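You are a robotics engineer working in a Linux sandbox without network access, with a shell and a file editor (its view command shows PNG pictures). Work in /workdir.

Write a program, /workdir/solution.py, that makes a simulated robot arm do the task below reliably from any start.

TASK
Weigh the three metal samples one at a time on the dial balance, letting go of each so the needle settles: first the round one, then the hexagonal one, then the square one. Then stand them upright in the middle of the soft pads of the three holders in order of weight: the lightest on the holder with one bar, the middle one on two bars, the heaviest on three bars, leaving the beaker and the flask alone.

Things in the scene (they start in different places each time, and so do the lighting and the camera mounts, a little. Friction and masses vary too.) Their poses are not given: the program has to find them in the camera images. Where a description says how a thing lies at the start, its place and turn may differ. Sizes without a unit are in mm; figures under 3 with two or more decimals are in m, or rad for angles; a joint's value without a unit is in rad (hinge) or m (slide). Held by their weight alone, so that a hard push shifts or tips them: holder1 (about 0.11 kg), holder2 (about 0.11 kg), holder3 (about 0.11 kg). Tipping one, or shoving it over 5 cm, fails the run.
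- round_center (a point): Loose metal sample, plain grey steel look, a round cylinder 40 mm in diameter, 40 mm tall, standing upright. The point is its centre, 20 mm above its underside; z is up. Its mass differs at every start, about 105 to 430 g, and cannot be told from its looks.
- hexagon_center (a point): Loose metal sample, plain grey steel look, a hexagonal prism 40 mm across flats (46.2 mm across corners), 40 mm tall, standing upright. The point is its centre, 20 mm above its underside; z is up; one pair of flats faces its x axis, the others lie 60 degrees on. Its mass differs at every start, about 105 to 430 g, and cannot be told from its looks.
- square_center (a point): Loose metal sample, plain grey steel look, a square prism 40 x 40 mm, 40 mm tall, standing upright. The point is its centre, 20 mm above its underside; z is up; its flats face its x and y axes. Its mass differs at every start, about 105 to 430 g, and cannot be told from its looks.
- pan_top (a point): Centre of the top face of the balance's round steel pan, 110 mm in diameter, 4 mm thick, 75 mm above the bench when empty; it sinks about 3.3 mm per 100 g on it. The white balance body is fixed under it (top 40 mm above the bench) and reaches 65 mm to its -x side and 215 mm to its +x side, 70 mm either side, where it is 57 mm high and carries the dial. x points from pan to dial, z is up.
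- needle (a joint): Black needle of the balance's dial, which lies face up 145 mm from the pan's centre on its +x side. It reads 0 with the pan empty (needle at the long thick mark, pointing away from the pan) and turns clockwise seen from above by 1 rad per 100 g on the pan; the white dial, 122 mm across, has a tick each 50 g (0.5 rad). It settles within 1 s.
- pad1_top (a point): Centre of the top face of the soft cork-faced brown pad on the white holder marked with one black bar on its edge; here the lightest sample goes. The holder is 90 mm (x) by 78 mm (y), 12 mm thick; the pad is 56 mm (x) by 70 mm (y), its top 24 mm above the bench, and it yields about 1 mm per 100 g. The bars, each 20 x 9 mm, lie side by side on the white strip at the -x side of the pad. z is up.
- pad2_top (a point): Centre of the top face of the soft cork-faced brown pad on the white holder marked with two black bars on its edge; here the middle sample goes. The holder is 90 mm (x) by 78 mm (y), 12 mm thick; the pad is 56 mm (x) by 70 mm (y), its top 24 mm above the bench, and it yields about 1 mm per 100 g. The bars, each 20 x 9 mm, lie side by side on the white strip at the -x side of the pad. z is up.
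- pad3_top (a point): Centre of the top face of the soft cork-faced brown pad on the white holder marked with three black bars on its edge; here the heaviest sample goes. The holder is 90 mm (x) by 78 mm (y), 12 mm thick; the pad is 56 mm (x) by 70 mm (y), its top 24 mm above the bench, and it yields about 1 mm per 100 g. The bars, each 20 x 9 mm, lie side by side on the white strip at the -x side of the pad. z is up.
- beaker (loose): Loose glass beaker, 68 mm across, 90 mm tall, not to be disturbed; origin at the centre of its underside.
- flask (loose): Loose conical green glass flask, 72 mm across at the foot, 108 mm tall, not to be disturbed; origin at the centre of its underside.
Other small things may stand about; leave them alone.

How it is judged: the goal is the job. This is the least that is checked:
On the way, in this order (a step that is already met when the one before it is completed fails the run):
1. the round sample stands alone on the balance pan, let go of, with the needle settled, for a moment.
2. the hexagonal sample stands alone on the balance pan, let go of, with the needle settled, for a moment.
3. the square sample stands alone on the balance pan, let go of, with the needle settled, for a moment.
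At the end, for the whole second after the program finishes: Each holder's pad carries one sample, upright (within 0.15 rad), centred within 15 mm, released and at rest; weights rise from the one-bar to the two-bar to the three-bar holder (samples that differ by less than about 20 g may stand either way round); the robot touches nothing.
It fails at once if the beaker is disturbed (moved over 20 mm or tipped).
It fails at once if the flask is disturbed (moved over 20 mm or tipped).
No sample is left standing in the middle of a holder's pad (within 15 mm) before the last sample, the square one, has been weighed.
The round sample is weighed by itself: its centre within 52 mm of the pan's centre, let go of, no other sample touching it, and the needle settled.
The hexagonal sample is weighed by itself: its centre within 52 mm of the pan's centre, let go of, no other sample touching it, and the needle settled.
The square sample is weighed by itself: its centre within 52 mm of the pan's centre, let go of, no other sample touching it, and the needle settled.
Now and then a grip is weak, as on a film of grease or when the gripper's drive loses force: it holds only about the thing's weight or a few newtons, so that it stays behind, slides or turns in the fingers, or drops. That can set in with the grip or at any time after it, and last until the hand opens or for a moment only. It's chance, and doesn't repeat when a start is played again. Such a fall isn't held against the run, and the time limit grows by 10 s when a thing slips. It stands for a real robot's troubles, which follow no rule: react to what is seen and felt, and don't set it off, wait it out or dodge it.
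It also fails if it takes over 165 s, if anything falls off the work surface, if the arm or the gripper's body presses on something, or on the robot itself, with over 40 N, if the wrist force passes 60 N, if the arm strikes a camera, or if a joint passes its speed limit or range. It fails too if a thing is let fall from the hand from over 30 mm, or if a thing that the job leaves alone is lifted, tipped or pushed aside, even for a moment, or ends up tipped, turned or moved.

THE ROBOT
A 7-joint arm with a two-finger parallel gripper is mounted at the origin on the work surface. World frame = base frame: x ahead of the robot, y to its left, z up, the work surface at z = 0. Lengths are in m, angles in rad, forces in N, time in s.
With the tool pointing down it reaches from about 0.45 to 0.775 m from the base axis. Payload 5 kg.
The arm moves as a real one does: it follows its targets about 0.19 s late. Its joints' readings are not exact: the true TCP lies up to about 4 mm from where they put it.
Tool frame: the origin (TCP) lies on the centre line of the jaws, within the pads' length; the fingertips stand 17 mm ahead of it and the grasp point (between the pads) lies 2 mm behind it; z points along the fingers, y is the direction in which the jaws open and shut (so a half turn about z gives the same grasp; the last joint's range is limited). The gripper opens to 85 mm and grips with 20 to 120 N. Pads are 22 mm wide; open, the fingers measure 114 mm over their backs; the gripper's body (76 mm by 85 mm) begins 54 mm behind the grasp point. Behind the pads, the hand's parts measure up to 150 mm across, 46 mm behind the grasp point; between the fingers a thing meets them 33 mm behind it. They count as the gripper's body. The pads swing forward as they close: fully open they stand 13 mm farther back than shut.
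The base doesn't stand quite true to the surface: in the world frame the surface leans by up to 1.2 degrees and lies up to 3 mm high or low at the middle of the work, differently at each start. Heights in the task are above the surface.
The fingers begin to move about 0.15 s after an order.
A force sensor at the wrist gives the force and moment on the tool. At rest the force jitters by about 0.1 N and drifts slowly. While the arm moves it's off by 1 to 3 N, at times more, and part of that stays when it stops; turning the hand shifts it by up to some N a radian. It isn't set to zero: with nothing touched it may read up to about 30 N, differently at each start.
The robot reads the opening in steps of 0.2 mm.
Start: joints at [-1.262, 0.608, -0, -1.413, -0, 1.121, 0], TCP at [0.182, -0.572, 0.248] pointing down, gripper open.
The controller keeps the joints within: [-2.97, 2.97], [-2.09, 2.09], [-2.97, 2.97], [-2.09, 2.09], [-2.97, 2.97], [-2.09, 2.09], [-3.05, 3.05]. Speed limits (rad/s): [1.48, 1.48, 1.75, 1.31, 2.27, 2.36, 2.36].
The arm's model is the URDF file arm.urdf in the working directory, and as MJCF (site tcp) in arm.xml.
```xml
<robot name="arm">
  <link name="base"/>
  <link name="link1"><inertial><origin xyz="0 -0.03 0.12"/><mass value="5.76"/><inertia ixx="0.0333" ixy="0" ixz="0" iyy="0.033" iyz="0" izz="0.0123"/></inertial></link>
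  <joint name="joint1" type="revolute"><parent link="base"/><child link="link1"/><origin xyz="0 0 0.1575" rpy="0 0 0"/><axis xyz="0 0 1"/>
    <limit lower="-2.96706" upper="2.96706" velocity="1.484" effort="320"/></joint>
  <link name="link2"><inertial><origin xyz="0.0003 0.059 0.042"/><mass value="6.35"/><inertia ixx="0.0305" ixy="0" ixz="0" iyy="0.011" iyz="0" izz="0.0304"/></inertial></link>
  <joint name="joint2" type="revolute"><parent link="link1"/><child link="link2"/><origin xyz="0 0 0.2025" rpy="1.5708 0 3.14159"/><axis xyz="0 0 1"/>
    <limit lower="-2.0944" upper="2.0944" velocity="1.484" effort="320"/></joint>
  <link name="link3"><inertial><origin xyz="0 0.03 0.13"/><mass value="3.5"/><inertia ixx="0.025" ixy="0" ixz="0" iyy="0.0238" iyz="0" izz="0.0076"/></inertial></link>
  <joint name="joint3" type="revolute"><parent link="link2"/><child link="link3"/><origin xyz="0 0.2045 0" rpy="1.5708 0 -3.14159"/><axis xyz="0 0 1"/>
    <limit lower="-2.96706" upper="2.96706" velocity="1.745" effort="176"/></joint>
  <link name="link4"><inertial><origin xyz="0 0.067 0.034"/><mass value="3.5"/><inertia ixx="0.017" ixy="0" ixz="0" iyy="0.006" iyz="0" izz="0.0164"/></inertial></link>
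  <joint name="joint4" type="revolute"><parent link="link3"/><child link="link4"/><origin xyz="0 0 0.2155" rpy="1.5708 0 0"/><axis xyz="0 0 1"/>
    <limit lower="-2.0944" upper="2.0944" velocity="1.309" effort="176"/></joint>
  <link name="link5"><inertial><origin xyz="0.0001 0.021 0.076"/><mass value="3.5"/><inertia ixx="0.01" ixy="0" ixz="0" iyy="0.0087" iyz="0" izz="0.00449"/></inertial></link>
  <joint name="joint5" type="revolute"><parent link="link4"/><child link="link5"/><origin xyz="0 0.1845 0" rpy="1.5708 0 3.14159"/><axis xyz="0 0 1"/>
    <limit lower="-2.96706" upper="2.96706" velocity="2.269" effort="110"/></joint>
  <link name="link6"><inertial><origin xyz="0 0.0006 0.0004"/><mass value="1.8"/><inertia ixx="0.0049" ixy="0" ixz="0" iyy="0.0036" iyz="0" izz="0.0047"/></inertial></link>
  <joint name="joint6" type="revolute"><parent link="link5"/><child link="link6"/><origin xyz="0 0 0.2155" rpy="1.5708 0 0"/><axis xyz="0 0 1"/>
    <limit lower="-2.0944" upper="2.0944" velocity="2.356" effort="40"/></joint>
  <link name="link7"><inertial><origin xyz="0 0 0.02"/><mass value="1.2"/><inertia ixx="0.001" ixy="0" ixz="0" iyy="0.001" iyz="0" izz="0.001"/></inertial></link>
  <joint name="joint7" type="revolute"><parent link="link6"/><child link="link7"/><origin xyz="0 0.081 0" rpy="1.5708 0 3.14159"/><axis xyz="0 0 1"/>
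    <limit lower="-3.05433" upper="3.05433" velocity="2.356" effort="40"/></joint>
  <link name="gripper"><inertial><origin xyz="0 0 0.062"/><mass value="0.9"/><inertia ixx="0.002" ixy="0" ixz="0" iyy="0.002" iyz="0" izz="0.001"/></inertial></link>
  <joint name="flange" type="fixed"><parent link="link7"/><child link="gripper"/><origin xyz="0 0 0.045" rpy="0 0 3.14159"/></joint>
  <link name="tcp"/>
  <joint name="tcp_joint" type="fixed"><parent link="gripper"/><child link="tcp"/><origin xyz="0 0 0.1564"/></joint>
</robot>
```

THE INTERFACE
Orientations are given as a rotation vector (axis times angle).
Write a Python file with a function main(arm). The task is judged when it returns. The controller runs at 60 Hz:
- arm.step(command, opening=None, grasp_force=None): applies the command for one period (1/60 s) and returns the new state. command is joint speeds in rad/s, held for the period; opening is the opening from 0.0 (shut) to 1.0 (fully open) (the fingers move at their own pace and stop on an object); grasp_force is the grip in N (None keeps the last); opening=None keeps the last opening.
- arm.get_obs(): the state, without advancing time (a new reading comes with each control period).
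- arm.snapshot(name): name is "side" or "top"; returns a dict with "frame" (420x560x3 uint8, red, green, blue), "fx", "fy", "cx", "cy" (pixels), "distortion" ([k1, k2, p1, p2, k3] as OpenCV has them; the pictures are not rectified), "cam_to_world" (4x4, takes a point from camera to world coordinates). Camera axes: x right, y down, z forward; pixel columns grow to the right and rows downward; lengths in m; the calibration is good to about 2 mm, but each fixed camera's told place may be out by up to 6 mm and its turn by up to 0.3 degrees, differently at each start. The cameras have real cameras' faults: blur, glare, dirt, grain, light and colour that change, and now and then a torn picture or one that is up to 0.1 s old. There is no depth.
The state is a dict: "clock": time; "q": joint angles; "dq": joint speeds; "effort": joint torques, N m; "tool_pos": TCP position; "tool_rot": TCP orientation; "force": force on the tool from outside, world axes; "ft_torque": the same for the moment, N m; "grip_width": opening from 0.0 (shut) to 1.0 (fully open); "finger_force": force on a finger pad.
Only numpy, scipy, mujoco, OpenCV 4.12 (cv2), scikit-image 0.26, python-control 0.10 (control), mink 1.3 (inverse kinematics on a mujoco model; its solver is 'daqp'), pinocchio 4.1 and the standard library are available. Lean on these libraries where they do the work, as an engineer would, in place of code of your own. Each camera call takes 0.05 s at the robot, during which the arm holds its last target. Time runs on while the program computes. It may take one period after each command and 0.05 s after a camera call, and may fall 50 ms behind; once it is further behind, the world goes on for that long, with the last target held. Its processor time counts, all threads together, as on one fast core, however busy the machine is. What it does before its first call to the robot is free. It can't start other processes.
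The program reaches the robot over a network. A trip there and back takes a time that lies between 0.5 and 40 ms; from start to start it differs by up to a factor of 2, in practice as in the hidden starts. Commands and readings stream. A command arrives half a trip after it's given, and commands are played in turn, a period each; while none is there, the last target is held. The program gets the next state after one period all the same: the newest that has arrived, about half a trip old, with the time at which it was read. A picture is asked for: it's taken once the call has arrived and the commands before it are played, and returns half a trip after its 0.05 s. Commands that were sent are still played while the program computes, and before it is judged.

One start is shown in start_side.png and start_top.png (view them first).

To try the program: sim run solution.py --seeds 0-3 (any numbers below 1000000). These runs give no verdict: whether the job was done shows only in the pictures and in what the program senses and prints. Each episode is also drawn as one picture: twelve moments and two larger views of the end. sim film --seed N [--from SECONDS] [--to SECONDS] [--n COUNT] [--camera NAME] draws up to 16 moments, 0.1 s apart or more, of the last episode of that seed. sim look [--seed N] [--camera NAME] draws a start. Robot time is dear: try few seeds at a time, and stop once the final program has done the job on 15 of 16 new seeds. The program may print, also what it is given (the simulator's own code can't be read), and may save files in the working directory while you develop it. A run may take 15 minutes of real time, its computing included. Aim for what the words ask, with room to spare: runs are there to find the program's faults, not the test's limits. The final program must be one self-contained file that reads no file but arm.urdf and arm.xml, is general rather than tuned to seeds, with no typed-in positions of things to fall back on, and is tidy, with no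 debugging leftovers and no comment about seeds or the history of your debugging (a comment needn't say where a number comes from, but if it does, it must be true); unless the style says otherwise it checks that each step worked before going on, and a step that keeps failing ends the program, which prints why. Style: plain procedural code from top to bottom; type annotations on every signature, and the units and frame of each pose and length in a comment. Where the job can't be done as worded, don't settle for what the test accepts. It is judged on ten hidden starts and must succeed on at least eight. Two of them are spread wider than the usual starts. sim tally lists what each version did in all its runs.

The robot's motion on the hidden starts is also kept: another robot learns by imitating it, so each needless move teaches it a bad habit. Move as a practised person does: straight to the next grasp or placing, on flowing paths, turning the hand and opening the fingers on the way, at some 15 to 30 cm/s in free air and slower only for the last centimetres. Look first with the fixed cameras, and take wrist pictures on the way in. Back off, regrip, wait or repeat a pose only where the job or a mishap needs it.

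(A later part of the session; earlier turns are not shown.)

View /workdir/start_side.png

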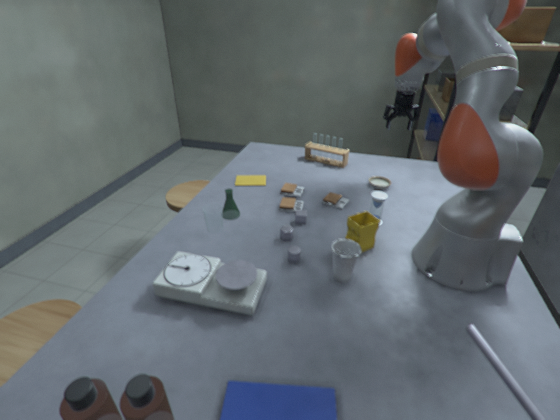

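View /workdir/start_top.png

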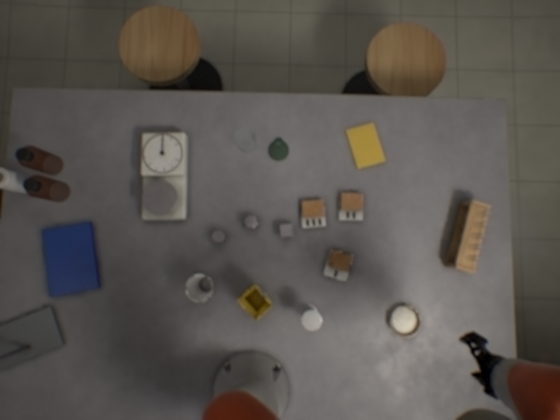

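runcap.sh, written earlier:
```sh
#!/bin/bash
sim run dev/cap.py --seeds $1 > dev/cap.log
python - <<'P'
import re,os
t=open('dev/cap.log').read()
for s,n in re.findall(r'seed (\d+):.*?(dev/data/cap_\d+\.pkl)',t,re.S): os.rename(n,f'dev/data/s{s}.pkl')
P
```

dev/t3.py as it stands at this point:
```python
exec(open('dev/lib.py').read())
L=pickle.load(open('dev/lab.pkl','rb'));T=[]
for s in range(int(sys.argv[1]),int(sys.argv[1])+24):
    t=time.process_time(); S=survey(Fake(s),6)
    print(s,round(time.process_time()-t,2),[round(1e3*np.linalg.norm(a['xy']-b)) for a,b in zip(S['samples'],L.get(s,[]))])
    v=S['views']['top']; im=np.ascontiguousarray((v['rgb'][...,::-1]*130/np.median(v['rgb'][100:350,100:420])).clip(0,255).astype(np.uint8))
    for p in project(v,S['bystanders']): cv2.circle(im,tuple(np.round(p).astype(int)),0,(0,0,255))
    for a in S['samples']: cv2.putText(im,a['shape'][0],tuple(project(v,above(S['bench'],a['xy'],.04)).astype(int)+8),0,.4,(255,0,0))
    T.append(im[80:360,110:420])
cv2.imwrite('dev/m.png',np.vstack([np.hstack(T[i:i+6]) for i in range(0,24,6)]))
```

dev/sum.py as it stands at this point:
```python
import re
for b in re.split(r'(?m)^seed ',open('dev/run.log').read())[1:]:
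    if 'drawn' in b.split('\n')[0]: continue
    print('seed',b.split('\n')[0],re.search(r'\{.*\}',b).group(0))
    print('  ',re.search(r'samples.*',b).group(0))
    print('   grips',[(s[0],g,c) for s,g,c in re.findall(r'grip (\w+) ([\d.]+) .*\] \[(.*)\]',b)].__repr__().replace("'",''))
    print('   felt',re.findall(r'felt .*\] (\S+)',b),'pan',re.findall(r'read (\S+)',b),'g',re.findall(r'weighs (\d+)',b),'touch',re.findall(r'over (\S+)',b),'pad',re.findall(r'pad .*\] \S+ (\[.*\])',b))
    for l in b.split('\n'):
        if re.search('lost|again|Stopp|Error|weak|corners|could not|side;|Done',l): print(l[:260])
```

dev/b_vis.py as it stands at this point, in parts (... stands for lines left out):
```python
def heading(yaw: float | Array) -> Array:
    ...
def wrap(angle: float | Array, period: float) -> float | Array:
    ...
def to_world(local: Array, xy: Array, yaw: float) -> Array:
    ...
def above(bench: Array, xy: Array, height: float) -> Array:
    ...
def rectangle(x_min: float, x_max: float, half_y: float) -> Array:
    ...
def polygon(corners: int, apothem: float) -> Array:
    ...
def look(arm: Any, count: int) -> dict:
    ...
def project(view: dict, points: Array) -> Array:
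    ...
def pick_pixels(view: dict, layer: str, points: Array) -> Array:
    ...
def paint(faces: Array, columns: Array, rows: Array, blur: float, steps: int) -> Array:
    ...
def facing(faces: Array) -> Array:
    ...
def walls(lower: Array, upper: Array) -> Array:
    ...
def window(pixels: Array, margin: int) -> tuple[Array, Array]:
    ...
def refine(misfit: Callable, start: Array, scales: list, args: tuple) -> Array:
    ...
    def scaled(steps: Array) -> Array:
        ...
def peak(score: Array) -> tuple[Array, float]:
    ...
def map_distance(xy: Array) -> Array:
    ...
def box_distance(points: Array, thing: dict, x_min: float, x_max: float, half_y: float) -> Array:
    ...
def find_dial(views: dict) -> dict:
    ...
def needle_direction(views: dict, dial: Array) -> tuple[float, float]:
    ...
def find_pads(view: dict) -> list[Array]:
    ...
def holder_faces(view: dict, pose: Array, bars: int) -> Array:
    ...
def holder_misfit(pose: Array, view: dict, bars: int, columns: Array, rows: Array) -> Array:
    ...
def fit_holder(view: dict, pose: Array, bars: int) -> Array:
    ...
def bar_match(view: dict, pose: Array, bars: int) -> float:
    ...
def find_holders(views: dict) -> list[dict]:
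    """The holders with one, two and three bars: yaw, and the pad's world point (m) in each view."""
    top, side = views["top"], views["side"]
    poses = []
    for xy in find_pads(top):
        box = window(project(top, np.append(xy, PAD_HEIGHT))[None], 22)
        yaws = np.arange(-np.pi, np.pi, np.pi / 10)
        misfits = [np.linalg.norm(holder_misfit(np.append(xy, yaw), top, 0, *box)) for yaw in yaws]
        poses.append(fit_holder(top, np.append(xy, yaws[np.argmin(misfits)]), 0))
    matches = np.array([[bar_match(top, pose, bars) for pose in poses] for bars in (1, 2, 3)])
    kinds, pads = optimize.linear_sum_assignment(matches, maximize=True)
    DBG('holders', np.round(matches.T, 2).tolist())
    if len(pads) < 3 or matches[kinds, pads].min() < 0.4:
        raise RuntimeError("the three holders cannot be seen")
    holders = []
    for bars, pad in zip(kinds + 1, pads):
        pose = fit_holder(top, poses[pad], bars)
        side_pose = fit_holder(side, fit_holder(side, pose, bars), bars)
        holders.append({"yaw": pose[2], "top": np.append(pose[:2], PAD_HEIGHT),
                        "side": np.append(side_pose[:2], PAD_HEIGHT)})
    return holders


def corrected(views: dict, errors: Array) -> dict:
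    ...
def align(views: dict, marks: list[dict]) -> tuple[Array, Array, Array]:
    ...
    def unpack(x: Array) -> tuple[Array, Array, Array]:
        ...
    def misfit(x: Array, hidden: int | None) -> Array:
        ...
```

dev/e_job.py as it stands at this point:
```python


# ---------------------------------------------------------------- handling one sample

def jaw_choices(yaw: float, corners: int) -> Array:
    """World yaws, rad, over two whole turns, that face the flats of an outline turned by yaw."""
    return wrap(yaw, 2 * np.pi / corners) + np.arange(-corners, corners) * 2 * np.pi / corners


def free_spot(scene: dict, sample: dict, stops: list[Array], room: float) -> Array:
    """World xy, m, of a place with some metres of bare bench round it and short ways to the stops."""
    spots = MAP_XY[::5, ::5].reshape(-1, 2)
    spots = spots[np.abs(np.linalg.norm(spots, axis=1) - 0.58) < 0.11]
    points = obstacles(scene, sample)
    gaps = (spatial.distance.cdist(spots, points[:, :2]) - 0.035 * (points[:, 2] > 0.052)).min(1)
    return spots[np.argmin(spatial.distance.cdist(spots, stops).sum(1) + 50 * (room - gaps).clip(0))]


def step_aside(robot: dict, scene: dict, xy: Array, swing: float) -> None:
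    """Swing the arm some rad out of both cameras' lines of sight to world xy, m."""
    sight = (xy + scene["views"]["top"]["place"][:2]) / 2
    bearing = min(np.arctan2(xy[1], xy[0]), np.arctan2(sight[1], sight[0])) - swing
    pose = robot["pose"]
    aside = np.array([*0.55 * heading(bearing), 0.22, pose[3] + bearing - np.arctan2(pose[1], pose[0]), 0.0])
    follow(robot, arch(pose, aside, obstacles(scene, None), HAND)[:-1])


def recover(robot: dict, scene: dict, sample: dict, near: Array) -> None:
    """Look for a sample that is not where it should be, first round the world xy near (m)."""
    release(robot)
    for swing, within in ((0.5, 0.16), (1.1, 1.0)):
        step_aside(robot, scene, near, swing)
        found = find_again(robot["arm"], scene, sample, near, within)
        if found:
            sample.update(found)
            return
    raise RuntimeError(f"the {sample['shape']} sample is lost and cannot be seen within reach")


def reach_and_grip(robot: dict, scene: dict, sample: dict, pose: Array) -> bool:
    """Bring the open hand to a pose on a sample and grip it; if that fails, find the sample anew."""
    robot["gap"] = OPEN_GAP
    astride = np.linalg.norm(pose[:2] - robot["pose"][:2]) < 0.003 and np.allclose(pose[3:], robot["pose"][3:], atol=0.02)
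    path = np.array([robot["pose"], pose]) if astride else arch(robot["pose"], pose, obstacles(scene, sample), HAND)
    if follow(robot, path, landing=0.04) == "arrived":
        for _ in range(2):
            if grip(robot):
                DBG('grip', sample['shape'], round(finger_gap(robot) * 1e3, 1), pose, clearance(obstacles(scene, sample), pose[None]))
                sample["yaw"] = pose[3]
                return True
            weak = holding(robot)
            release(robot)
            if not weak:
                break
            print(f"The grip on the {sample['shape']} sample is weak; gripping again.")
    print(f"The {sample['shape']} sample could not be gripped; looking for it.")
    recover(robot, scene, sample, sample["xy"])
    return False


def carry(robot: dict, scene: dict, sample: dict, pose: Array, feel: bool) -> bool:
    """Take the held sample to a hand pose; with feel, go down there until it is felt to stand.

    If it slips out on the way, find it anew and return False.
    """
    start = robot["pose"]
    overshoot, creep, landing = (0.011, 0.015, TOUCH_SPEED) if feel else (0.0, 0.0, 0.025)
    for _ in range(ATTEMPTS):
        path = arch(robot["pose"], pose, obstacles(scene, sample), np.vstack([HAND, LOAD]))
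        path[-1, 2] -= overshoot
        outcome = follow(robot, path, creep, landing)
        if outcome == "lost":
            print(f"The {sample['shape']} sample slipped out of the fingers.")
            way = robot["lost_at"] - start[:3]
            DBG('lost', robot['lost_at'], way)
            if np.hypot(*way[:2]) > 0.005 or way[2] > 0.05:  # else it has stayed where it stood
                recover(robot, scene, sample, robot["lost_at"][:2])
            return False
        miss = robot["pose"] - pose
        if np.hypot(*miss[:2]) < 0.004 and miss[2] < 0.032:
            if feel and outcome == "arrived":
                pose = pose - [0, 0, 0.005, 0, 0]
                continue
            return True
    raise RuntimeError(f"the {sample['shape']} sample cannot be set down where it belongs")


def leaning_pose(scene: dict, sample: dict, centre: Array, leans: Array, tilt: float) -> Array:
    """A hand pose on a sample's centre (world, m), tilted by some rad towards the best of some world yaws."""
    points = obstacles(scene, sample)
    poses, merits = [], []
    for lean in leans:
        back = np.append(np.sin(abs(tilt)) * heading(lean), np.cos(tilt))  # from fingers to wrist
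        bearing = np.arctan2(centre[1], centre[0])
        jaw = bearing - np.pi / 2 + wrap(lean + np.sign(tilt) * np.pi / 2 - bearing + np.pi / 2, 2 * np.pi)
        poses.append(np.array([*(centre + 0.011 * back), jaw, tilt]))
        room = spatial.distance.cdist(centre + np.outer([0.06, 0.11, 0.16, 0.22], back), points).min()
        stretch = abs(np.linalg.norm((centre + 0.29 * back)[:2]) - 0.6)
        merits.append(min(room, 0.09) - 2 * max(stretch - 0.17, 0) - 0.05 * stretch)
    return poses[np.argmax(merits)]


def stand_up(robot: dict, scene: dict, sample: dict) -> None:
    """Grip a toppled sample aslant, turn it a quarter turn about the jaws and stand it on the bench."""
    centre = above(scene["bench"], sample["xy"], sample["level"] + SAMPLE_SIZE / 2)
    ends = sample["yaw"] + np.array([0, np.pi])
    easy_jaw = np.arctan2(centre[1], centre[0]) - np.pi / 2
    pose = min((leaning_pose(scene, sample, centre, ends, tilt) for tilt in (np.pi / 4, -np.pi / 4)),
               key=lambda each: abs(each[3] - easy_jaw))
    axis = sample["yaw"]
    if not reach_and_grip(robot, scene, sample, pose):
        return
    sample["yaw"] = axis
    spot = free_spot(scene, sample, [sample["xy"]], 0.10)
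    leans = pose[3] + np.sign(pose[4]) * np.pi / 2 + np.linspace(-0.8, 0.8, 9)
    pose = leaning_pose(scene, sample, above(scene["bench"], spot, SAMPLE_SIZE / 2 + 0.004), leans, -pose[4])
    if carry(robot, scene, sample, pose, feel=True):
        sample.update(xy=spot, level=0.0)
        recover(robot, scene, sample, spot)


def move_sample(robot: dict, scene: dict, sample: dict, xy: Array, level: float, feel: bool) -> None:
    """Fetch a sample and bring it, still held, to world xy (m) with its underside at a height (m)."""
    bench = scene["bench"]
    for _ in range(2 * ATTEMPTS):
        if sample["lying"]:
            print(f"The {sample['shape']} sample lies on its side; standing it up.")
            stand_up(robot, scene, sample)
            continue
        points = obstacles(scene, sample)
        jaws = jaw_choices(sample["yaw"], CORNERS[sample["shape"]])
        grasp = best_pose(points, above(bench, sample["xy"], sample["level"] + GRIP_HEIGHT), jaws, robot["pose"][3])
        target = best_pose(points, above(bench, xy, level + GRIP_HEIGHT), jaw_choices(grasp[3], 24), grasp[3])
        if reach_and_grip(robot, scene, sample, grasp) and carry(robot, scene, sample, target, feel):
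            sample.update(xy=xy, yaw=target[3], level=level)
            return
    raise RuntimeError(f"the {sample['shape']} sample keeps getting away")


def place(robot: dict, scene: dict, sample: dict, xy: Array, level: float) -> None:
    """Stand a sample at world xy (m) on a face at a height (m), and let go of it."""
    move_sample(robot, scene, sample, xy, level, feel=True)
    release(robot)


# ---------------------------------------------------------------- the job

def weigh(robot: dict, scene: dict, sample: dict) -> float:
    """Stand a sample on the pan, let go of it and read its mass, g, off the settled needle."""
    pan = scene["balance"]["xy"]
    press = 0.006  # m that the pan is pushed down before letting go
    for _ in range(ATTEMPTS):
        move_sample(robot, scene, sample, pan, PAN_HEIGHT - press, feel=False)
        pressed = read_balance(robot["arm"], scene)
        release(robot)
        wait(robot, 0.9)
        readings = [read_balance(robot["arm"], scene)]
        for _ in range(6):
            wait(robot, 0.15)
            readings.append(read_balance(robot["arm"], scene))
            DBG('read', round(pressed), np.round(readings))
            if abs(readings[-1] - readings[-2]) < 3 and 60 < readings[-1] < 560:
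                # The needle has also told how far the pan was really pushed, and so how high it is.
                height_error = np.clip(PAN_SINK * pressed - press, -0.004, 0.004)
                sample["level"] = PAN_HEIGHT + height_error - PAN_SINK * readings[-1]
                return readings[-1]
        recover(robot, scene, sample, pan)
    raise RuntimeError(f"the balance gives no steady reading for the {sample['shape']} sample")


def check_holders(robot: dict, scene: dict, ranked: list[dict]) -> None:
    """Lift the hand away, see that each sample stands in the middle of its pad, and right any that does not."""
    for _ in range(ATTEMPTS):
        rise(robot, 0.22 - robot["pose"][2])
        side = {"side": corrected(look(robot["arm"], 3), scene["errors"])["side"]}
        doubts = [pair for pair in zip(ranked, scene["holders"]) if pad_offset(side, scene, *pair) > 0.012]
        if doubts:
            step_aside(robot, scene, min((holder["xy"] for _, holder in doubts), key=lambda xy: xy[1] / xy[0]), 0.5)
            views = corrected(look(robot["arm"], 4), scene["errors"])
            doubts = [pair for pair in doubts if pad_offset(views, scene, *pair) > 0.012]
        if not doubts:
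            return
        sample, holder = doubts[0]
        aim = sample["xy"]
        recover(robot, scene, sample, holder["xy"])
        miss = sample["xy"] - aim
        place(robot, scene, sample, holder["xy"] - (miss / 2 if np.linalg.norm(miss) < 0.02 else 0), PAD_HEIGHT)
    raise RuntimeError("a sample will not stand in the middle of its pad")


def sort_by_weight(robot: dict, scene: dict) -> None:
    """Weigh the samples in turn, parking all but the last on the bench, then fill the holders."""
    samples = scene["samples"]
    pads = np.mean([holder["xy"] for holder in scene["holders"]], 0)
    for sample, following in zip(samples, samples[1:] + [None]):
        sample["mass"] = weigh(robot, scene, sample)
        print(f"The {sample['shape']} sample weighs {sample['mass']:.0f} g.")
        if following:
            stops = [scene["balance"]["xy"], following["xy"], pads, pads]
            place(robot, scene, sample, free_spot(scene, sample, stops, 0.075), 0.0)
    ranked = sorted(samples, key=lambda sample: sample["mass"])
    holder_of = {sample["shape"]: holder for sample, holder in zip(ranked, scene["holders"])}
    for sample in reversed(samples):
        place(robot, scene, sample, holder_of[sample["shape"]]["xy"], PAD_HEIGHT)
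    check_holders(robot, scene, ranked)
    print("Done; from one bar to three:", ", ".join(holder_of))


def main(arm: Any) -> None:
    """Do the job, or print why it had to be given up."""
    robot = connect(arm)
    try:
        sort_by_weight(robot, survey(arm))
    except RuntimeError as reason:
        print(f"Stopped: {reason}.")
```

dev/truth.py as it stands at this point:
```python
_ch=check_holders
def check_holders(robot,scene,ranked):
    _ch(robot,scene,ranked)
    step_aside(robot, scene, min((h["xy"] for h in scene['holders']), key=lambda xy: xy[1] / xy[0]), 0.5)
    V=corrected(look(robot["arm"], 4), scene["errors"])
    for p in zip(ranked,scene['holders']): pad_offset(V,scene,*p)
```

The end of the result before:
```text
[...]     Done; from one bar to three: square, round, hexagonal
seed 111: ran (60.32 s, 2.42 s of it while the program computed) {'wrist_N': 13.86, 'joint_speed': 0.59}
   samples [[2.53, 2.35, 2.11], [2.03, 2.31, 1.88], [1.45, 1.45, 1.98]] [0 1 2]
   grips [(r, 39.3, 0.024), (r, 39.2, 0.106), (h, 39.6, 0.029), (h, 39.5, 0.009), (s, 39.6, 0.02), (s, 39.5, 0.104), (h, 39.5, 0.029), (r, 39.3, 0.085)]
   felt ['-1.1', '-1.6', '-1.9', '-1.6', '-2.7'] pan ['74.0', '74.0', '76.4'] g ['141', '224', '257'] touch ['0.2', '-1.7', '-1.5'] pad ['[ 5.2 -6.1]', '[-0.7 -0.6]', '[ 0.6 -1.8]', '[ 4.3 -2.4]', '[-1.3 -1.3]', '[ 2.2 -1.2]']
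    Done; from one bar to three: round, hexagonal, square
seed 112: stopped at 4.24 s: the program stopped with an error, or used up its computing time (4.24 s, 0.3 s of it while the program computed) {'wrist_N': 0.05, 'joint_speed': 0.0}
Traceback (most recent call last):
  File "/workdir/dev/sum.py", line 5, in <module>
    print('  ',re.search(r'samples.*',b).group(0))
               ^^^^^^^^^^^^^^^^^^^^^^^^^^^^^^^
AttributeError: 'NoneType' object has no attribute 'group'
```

```bash
cd /workdir; sed -n '/^seed 112:/,/^seed 113:/p' dev/run.log; sed -i "s/print('  ',re.search(r'samples.\*',b).group(0))/print('  ',*re.findall(r'samples.*',b))/" dev/sum.py; python dev/sum.py | tail -14; dev/runcap.sh 112; export OPENBLAS_NUM_THREADS=1; python - <<'E'
exec(open('dev/lib.py').read())
V=look(Fake(112),6); print(find_pads(V['top']))
cv2.imwrite('dev/m.png',cv2.resize(np.hstack([v['rgb'] for v in V.values()])[...,::-1].astype(np.uint8),None,fx=1.6,fy=1.6))
try: survey(Fake(112),6)
except Exception as e: print(e)
E
```

View /workdir/dev/m.png

```text
seed 112: stopped at 4.24 s: the program stopped with an error, or used up its computing time (4.24 s, 0.3 s of it while the program computed)
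  peaks (forces smoothed over 0.04 s; joint_speed as a share of its limit): {'wrist_N': 0.05, 'joint_speed': 0.0}
  printed:
    Traceback (most recent call last):
      File "/workdir/dev/try.py", line 1231, in main
        n=f"dev/data/log_{int(abs(_L['ticks'][0][0]['force'][0])*1e7)}.pkl"; _p.dump(_L,open(n,'wb')); print(n)
                                  ~~~~~~~~~~~^^^
    IndexError: list index out of range
    Looking again: the three holders cannot be seen.
    Stopped: the three holders cannot be seen.
seed 113: ran (61.44 s, 2.92 s of it while the program computed)
   felt [] pan [] g [] touch [] pad []
    IndexError: list index out of range
    Looking again: the three holders cannot be seen.
    Stopped: the three holders cannot be seen.
seed 113: ran (61.44 s, 2.92 s of it while the program computed) {'wrist_N': 25.48, 'joint_speed': 0.59}
   samples [[2.44, 2.25, 1.93], [1.65, 1.92, 1.71], [1.42, 1.42, 1.85], [1.42, 1.33, 1.24]] [0 1 2]
   grips [(r, 39.3, 0.028), (r, 39.2, 0.007), (h, 39.6, 0.034), (h, 39.5, 0.008), (s, 39.6, 0.035), (s, 39.5, 0.008), (h, 39.6, 0.031), (r, 39.3, 0.037)]
   felt ['5.0', '3.5', '3.7', '3.5', '3.7'] pan ['75.2', '75.4', '74.8'] g ['361', '416', '412'] touch ['1.5', '-4.0', '-2.6', '-2.9'] pad ['[-4.6  4.3]', '[ -7.1 -10.2]', '[ 2.8 -2.5]', '[ 1.6 -1.1]', '[ 2.3 -1.7]', '[1.2 1.8]']
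    Done; from one bar to three: round, square, hexagonal
seed 114: ran (63.91 s, 3.27 s of it while the program computed) {'wrist_N': 9.72, 'joint_speed': 0.71}
   samples [[2.25, 2.47, 2.09], [2.48, 2.27, 2.02], [1.87, 1.76, 1.97]] [1 0 2]
   grips [(r, 39.2, 0.035), (r, 39.2, 0.009), (h, 39.5, 0.056), (h, 39.5, 0.008), (s, 40.1, 0.041), (s, 39.9, 0.122), (h, 39.6, 0.095), (r, 39.3, 0.069)]
   felt ['-3.8', '-3.7', '-2.6', '-1.4', '-1.4'] pan ['74.7', '76.5', '73.2'] g ['353', '421', '113'] touch ['-5.6', '0.3', '0.3'] pad ['[ 1.6 -3.4]', '[-1.5  1.3]', '[-1.7  2.5]', '[ 0.4 -2.8]', '[-0.4  0.7]', '[1.9 1.2]']
    Done; from one bar to three: square, round, hexagonal
[array([0.282, 0.002]), array([ 0.475, -0.359]), array([ 0.495, -0.173]), array([ 0.689, -0.159]), array([ 0.768, -0.371]), array([ 0.831, -0.353]), array([0.548, 0.576]), array([0.463, 0.493])]
holders [[0.14, 0.33, 0.31], [0.1, 0.17, 0.15], [0.4, 0.95, 0.27], [0.96, 0.24, 0.37], [-0.06, 0.04, 0.13], [-0.07, -0.06, 0.0], [0.43, 0.24, 0.38], [0.3, 0.17, 0.06]]
the three holders cannot be seen
```

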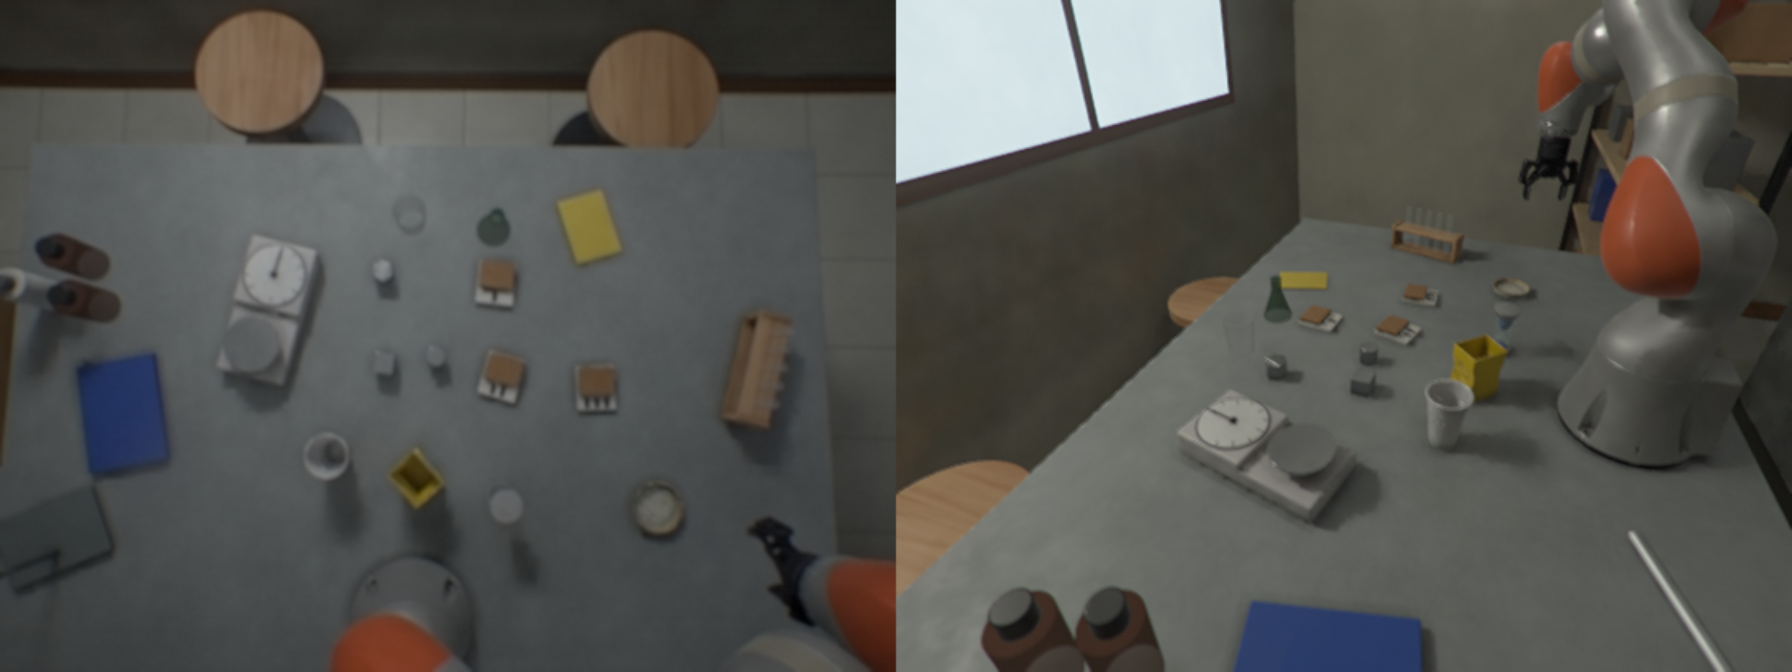

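```bash
cd /workdir; python - <<'E'
exec(open('dev/ed.py').read())
f='dev/b_vis.py'
setfn(f,'bar_match','''
def bar_matches(view: dict, pose: Array) -> Array:
    """Correlation of a holder's strip with one, two and three bars; pose: the pad's world x, y (m) and yaw."""
    local = np.moveaxis(np.mgrid[-4:5, -19:20], 0, -1) * 0.002 + [BAR_X, 0]
    strip = pick_pixels(view, "shade", above(LEVEL, to_world(local, pose[:2], pose[2]), HOLDER_HEIGHT))
    matches = []
    for bars in (1, 2, 3):
        middles = BAR_PITCH * (np.arange(bars) - (bars - 1) / 2)
        pattern = -np.exp(-0.5 * ((local[1:-1, 3:-3, 1:] - middles) / 0.0045) ** 2).sum(-1).astype(np.float32)
        matches.append(cv2.matchTemplate(strip - strip.mean(), pattern, cv2.TM_CCOEFF_NORMED).max())
    return np.array(matches) * min(1, strip.std() / 0.03)


def rough_holder(view: dict, xy: Array) -> Array:
    """The pose (world x, y in m, yaw) of a holder with its pad near xy, turned to where bars show."""
    yaws = np.radians(np.arange(-180, 180, 9))
    matches = np.array([bar_matches(view, np.append(xy, yaw)).max() for yaw in yaws])
    matches *= matches == ndimage.maximum_filter1d(matches, 5, mode="wrap")
    poses = []
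    for k in np.argsort(-matches)[:3]:
        poses.append(np.append(xy, yaws[k]))
        if matches[k] > 0.6:
            poses[-1] = fit_holder(view, poses[-1], 0)
    return max(poses, key=lambda pose: bar_matches(view, pose).max())
''')
t=open(f).read();a=t.index('    poses = []\n    for xy in find_pads');b=t.index('    kinds, pads =')
open(f,'w').write(t[:a]+'''    poses = [rough_holder(top, xy) for xy in find_pads(top) if REACH[0] < np.linalg.norm(xy) < REACH[1]]
    matches = np.reshape([bar_matches(top, pose) for pose in poses], (-1, 3)).T
'''+t[b:])
rep(f,'min() < 0.4','min() < 0.55')
f='dev/c_samp.py'
rep(f,'''holder: dict) -> float:
    """How far, m, the views put a sample from the middle of a holder's pad; infinite if the pad is bare."""''','''holder: dict) -> bool:
    """Whether the views show the middle of a holder's pad covered, and the sample centred on it."""''')
rep(f,'def pad_offset','def seen_on_pad')
rep(f,'''    return float(np.linalg.norm(fit["xy"] - holder["xy"])) if now < 0.6 * bare else np.inf''','''    sight = holder["xy"] - views["side"]["place"][:2]
    miss = to_world(fit["xy"] - holder["xy"], np.zeros(2), -np.arctan2(sight[1], sight[0]))  # m, along and across it
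    allowed = [0.012 if "top" in views else 0.03, 0.012]  # m; alone, the side camera judges distance poorly
    return bool(now < 0.6 * bare and np.linalg.norm(miss / allowed) < 1)''')
f='dev/e_job.py'
rep(f,'pad_offset(side, scene, *pair) > 0.014','not seen_on_pad(side, scene, *pair)');rep(f,'pad_offset(views, scene, *pair) > 0.012','not seen_on_pad(views, scene, *pair)')
rep('dev/truth.py','pad_offset','seen_on_pad'); rep('dev/cap.py','range(8)','range(6)')
E
dev/runcap.sh 200-247
cat > dev/t7.py <<'E'
exec(open('dev/lib.py').read())
D={}
def DBG(k,*a): D[k]=a
for s in map(int,sys.argv[1:]):
    t=time.process_time()
    try: S=survey(Fake(s),6)
    except RuntimeError as e: print(s,'FAIL',e,D); continue
    h=np.sort(np.max(D['holders'][0],1))[::-1]; m=np.array(D['samples'][0]);k=D['samples'][1]
    import itertools; v=sorted((m[list(p),[0,1,2]].sum() for p in itertools.permutations(range(len(m)),3)))[::-1]
    print(s,'hold',h[2:4],'dial',round(D['dial'][0],2),'margin',round(v[0]-v[1],2),'gain',np.round([a['gain'] for a in S['samples']],2),'lean',S['bench'][:2],'t',round(time.process_time()-t,1))
    row=[]
    for a in S['samples']:
        for w in S['views'].values():
            c=project(w,above(S['bench'],a['xy'],.02)); im=cv2.getRectSubPix(w['shade'],(23,23),tuple(np.round(c))); row.append(cv2.normalize(cv2.resize(im,(84,84),interpolation=cv2.INTER_CUBIC),None,0,255,cv2.NORM_MINMAX))
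    np.save(f'dev/data/c{s}.npy',np.hstack(row+[np.zeros((84,14))]))
E
export OPENBLAS_NUM_THREADS=1; (seq 0 23; echo 103 112; seq 200 247) | xargs -P4 -n10 python dev/t7.py | sort -n; python -c "
import numpy as np,cv2,os
T=[np.load(f'dev/data/c{s}.npy') if os.path.exists(f'dev/data/c{s}.npy') else np.zeros((84,518)) for s in range(200,248)]
cv2.imwrite('dev/m.png',np.vstack([np.hstack(T[i:i+3]) for i in range(0,48,3)]).astype(np.uint8))"
```

View /workdir/dev/m.png

```text
0 hold [0.96 0.3 ] dial 1.23 margin 0.38 gain [1.13 0.9  1.3 ] lean [0.003 0.011] t 3.0
1 hold [0.94 0.63] dial 1.22 margin 0.43 gain [1.03 1.15 0.96] lean [-0.008  0.001] t 3.0
2 hold [0.96 0.4 ] dial 1.24 margin 0.21 gain [0.87 0.74 0.99] lean [0.005 0.012] t 4.3
3 hold [0.94 0.59] dial 1.24 margin 0.26 gain [0.84 0.71 1.32] lean [0.002 0.002] t 3.2
4 hold [0.89 0.6 ] dial 1.24 margin 0.33 gain [0.96 0.94 0.66] lean [-0.007 -0.004] t 3.2
5 hold [0.96 0.43] dial 1.21 margin 0.2 gain [0.92 1.13 1.16] lean [0.004 0.014] t 2.9
6 hold [0.95 0.55] dial 1.3 margin 0.2 gain [0.94 0.61 0.96] lean [0.    0.002] t 2.9
7 hold [0.92 0.59] dial 1.24 margin 0.37 gain [1.1  1.1  1.01] lean [0.004 0.011] t 3.2
8 hold [0.93 0.44] dial 1.31 margin 0.43 gain [1.34 1.05 1.43] lean [-0.004 -0.003] t 2.6
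9 hold [0.95 0.42] dial 1.3 margin 0.33 gain [0.98 1.08 1.03] lean [-0.007 -0.006] t 2.8
10 hold [0.97 0.5 ] dial 1.29 margin 0.23 gain [1.   0.81 0.78] lean [-0.002  0.003] t 2.8
11 hold [0.94 0.6 ] dial 1.16 margin 0.43 gain [1.26 0.83 1.  ] lean [0. 0.] t 2.9
12 hold [0.97 0.59] dial 1.28 margin 0.5 gain [1.4  1.26 1.06] lean [ 0.    -0.006] t 2.7
13 hold [0.97 0.49] dial 1.25 margin 0.51 gain [1.32 1.01 1.08] lean [-0.003  0.003] t 2.9
14 hold [0.95 0.6 ] dial 1.07 margin 0.24 gain [1.3  0.89 1.22] lean [ 0.006 -0.004] t 3.3
15 hold [0.95 0.41] dial 1.12 margin 0.27 gain [1.15 1.22 1.31] lean [0.005 0.012] t 3.2
16 hold [0.94 0.58] dial 1.27 margin 0.29 gain [1.18 0.88 0.91] lean [-0.004 -0.004] t 2.5
17 hold [0.97 0.61] dial 1.29 margin 0.17 gain [0.84 0.82 0.93] lean [0.006 0.011] t 3.0
18 hold [0.93 0.57] dial 1.26 margin 0.41 gain [1.14 0.88 0.9 ] lean [0.004 0.007] t 3.4
19 hold [0.98 0.57] dial 1.21 margin 0.37 gain [1.18 1.04 1.11] lean [0.004 0.012] t 2.6
20 hold [0.95 0.5 ] dial 1.26 margin 0.54 gain [1.29 1.04 1.17] lean [ 0.005 -0.01 ] t 2.8
21 hold [0.94 0.58] dial 1.14 margin 0.33 gain [1.07 0.87 1.09] lean [-0.007 -0.006] t 3.3
22 hold [0.93 0.48] dial 1.26 margin 0.41 gain [1.21 1.   0.93] lean [-0.005 -0.005] t 2.9
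23 hold [0.94 0.58] dial 1.03 margin 0.4 gain [1.25 0.96 1.03] lean [-0.002 -0.007] t 2.7
103 hold [0.91 0.55] dial 1.31 margin 0.22 gain [0.88 0.87 1.  ] lean [0.005 0.002] t 3.0
112 hold [0.84 0.54] dial 1.12 margin 0.25 gain [0.99 0.87 1.09] lean [ 0.003 -0.004] t 3.2
200 hold [0.9  0.59] dial 1.26 margin 0.22 gain [0.95 0.71 0.9 ] lean [0.01  0.003] t 2.9
201 hold [0.96 0.5 ] dial 1.3 margin 0.24 gain [1.1  0.92 1.1 ] lean [0.005 0.01 ] t 2.5
202 hold [0.96 0.51] dial 1.32 margin 0.2 gain [0.69 0.93 0.79] lean [0.    0.004] t 3.4
203 hold [0.95 0.58] dial 1.32 margin 0.49 gain [1.05 0.98 1.17] lean [ 0.003 -0.   ] t 3.4
204 hold [0.95 0.43] dial 1.21 margin 0.34 gain [1.16 1.01 0.92] lean [0.    0.007] t 2.4
205 hold [0.84 0.55] dial 1.21 margin 0.29 gain [0.98 0.77 0.92] lean [0.003 0.005] t 3.3
206 hold [0.92 0.49] dial 1.28 margin 0.4 gain [1.01 0.9  1.04] lean [0.004 0.002] t 2.7
207 hold [0.93 0.58] dial 1.19 margin 0.32 gain [1.06 0.96 0.88] lean [-0.005 -0.003] t 2.6
208 hold [0.91 0.6 ] dial 1.3 margin 0.34 gain [1.2  0.91 0.77] lean [0.002 0.006] t 2.9
209 hold [0.93 0.54] dial 1.15 margin 0.28 gain [1.03 0.96 0.83] lean [-0.006 -0.008] t 3.4
210 hold [0.94 0.56] dial 1.25 margin 0.17 gain [0.91 0.86 1.09] lean [-0.004 -0.012] t 3.4
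211 hold [0.96 0.53] dial 1.26 margin 0.22 gain [0.9  0.76 0.77] lean [-0.001  0.004] t 2.6
212 hold [0.95 0.51] dial 1.2 margin 0.15 gain [0.82 0.84 1.06] lean [ 0.003 -0.002] t 2.9
213 hold [0.93 0.6 ] dial 1.29 margin 0.32 gain [1.14 1.05 1.07] lean [0.005 0.002] t 2.7
214 hold [0.96 0.57] dial 1.27 margin 0.38 gain [1.22 1.07 1.02] lean [0.004 0.011] t 3.0
215 hold [0.94 0.47] dial 1.05 margin 0.31 gain [1.05 0.85 1.18] lean [-0.006 -0.006] t 3.0
216 hold [0.96 0.38] dial 1.27 margin 0.28 gain [1.11 0.67 0.75] lean [-0.002 -0.006] t 2.8
217 hold [0.96 0.38] dial 1.29 margin 0.15 gain [0.94 0.96 1.19] lean [-0.004 -0.008] t 2.6
218 hold [0.95 0.61] dial 1.12 margin 0.44 gain [1.21 0.87 0.96] lean [-0.006 -0.007] t 2.4
219 hold [0.95 0.33] dial 1.18 margin 0.25 gain [1.27 1.   1.15] lean [0.002 0.006] t 2.6
220 hold [0.96 0.58] dial 1.24 margin 0.26 gain [1.07 1.02 1.2 ] lean [0.005 0.014] t 2.7
221 hold [0.97 0.66] dial 1.23 margin 0.4 gain [1.38 1.21 0.98] lean [-0.003 -0.007] t 3.0
222 hold [0.95 0.45] dial 1.13 margin 0.2 gain [1.15 1.07 0.99] lean [-0.002 -0.008] t 2.4
223 hold [0.98 0.55] dial 1.26 margin 0.36 gain [1.2  1.02 0.9 ] lean [0.005 0.003] t 2.6
224 hold [0.93 0.58] dial 1.24 margin 0.35 gain [1.06 0.76 1.05] lean [-0.003 -0.002] t 3.6
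225 FAIL the three holders cannot be seen {'holders': ([[0.44999998807907104, 0.9599999785423279, 0.3799999952316284], [0.9599999785423279, 0.3799999952316284, 0.38999998569488525], [0.5, 0.49000000953674316, 0.1899999976158142], [0.38999998569488525, 0.38999998569488525, 0.1599999964237213], [0.3100000023841858, 0.4099999964237213, 0.15000000596046448], [0.7900000214576721, 0.6200000047683716, 0.3100000023841858]],), 'dial': (1.2359483242034912,), 'samples': ([[2.4, 2.22, 1.92], [1.73, 1.9, 1.58], [1.56, 1.54, 2.0], [1.48, 1.49, 1.45]], array([0, 1, 2])), 'beaker': (array([0.794, 0.068]), 1.21)}
226 hold [0.95 0.57] dial 1.08 margin 0.39 gain [1.2  0.87 1.12] lean [-0.005 -0.003] t 3.1
227 hold [0.94 0.58] dial 1.25 margin 0.41 gain [1.29 1.1  1.08] lean [-0.     0.005] t 2.4
228 hold [0.95 0.57] dial 1.24 margin 0.32 gain [1.06 0.92 1.19] lean [0.001 0.004] t 2.4
229 hold [0.96 0.69] dial 1.28 margin 0.2 gain [1.01 0.82 1.02] lean [-0.001  0.003] t 2.9
230 hold [0.95 0.59] dial 1.21 margin 0.33 gain [1.24 1.07 1.02] lean [0.007 0.009] t 3.0
231 hold [0.91 0.41] dial 1.26 margin 0.31 gain [1.17 0.88 0.91] lean [-0.004 -0.009] t 3.0
232 hold [0.95 0.6 ] dial 1.28 margin 0.45 gain [1.28 1.18 0.97] lean [-0.007 -0.014] t 3.0
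233 hold [0.97 0.63] dial 1.29 margin 0.38 gain [1.17 0.93 1.  ] lean [0.008 0.016] t 2.6
234 hold [0.94 0.59] dial 1.28 margin 0.2 gain [0.78 0.82 0.85] lean [0.005 0.008] t 2.7
235 hold [0.96 0.35] dial 1.21 margin 0.34 gain [0.99 0.67 1.01] lean [0.    0.011] t 2.7
236 hold [0.91 0.59] dial 1.25 margin 0.35 gain [1.03 1.1  1.32] lean [0.004 0.006] t 2.9
237 hold [0.96 0.59] dial 1.07 margin 0.32 gain [1.02 0.69 0.95] lean [-0.004 -0.005] t 2.6
238 hold [0.96 0.25] dial 1.28 margin 0.32 gain [1.04 0.67 1.03] lean [0.    0.011] t 2.2
239 hold [0.81 0.52] dial 1.16 margin 0.38 gain [1.4  0.45 1.23] lean [-0.001 -0.008] t 3.1
240 hold [0.97 0.58] dial 1.28 margin 0.14 gain [0.73 0.76 1.15] lean [-0.001 -0.005] t 3.0
241 hold [0.96 0.23] dial 1.28 margin 0.16 gain [0.9  0.61 0.93] lean [0.001 0.01 ] t 2.9
242 hold [0.95 0.38] dial 1.05 margin 0.33 gain [1.   1.   0.79] lean [0.008 0.008] t 3.1
243 hold [0.95 0.53] dial 1.33 margin 0.35 gain [1.37 1.02 1.29] lean [0.001 0.013] t 3.1
244 hold [0.96 0.63] dial 1.26 margin 0.4 gain [1.18 1.14 0.87] lean [-0.004 -0.011] t 2.7
245 hold [0.93 0.59] dial 1.09 margin 0.36 gain [1.08 1.1  1.07] lean [-0.001 -0.008] t 3.0
246 hold [0.97 0.51] dial 1.27 margin 0.29 gain [0.94 1.04 0.82] lean [-0.004 -0.004] t 2.8
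247 hold [0.9  0.57] dial 1.29 margin 0.22 gain [0.97 0.96 1.02] lean [-0.     0.004] t 2.9
```

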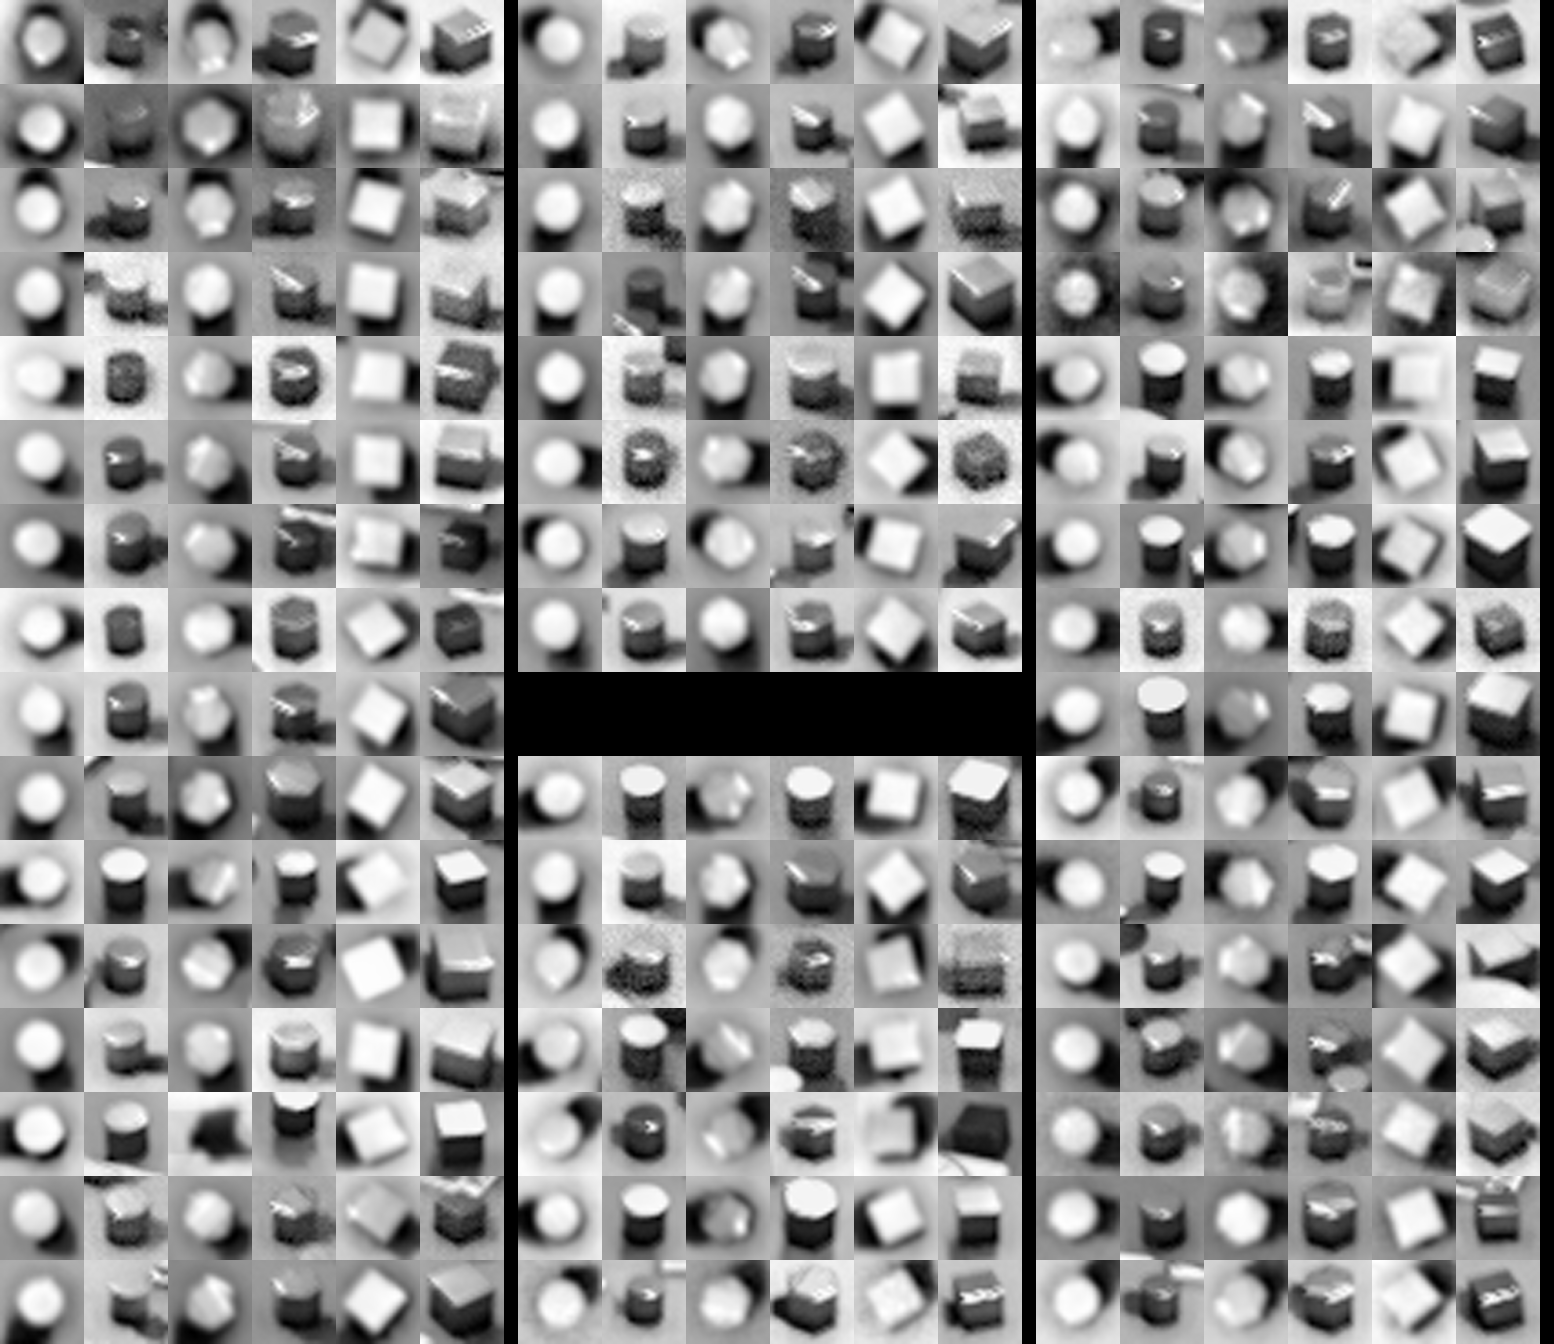

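```bash
cd /workdir; export OPENBLAS_NUM_THREADS=1; python - <<'E'
exec(open('dev/lib.py').read())
R=[]
for s in (225,239,205):
  V=look(Fake(s),6);t=V['top']
  for xy in find_pads(t):
    if not .39<np.linalg.norm(xy)<.8: continue
    Y=np.radians(np.arange(-180,180,9));m=np.array([bar_matches(t,np.append(xy,y)).max() for y in Y]);p=rough_holder(t,xy);print(s,xy,Y[m.argmax()].round(2),m.max().round(2),p,bar_matches(t,p),fit_holder(t,np.append(xy,0),0))
  R.append(t['rgb'][110:330,200:420])
cv2.imwrite('dev/m.png',cv2.resize(np.hstack(R)[...,::-1].astype(np.uint8),None,fx=2.5,fy=2.5,interpolation=2))
E
```

View /workdir/dev/m.png

```text
225 [ 0.414 -0.374] 0.0 0.96 [ 0.412 -0.375  0.105] [0.455 0.956 0.379] [ 0.412 -0.375  0.105]
225 [ 0.668 -0.123] 0.16 0.96 [ 0.668 -0.123  0.206] [0.956 0.379 0.394] [ 0.668 -0.123  0.205]
225 [0.554 0.576] 0.94 0.75 [ 0.554  0.576 -1.571] [0.495 0.493 0.192] [0.567 0.584 0.134]
225 [0.379 0.47 ] -2.04 0.7 [ 0.381  0.463 -1.855] [0.389 0.386 0.164] [0.383 0.461 0.093]
225 [0.449 0.484] -0.63 0.71 [ 0.448  0.476 -0.801] [0.306 0.407 0.152] [0.452 0.475 0.108]
225 [0.275 0.55 ] -1.88 0.87 [0.254 0.551 1.728] [0.786 0.624 0.313] [0.262 0.55  0.149]
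239 [0.552 0.576] -0.47 0.41 [ 0.552  0.576 -0.471] [0.393 0.408 0.151] [0.562 0.579 0.192]
239 [0.464 0.478] -0.94 0.41 [ 0.464  0.478 -0.942] [0.408 0.413 0.197] [ 0.469  0.464 -0.085]
239 [0.276 0.549] -2.2 0.52 [ 0.276  0.549 -2.199] [0.495 0.521 0.196] [0.261 0.543 0.128]
239 [0.393 0.464] -0.63 0.5 [ 0.393  0.464 -0.628] [0.5   0.371 0.104] [ 0.397  0.448 -0.086]
239 [ 0.583 -0.106] -0.16 0.85 [ 0.583 -0.105 -0.194] [0.284 0.406 0.853] [ 0.583 -0.105 -0.204]
239 [ 0.487 -0.324] -0.16 0.86 [ 0.487 -0.321 -0.189] [0.83  0.444 0.411] [ 0.487 -0.321 -0.192]
239 [ 0.663 -0.258] -0.31 0.74 [ 0.664 -0.26  -0.337] [0.44  0.81  0.532] [ 0.664 -0.26  -0.347]
205 [ 0.488 -0.355] -0.16 0.88 [ 0.487 -0.356 -0.055] [0.318 0.432 0.841] [ 0.487 -0.356 -0.043]
205 [ 0.464 -0.165] -0.16 0.92 [ 0.463 -0.165 -0.188] [0.924 0.414 0.373] [ 0.463 -0.165 -0.186]
205 [ 0.619 -0.259] 0.16 0.92 [ 0.618 -0.26   0.179] [0.478 0.914 0.346] [ 0.618 -0.26   0.174]
205 [0.551 0.576] 0.79 0.63 [ 0.551  0.576 -0.314] [0.419 0.462 0.19 ] [0.558 0.576 0.123]
205 [0.461 0.493] -2.04 0.54 [ 0.461  0.493 -2.042] [0.539 0.396 0.131] [0.469 0.485 0.103]
205 [0.389 0.478] -2.04 0.55 [ 0.389  0.478 -2.042] [0.554 0.424 0.148] [0.397 0.469 0.08 ]
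```

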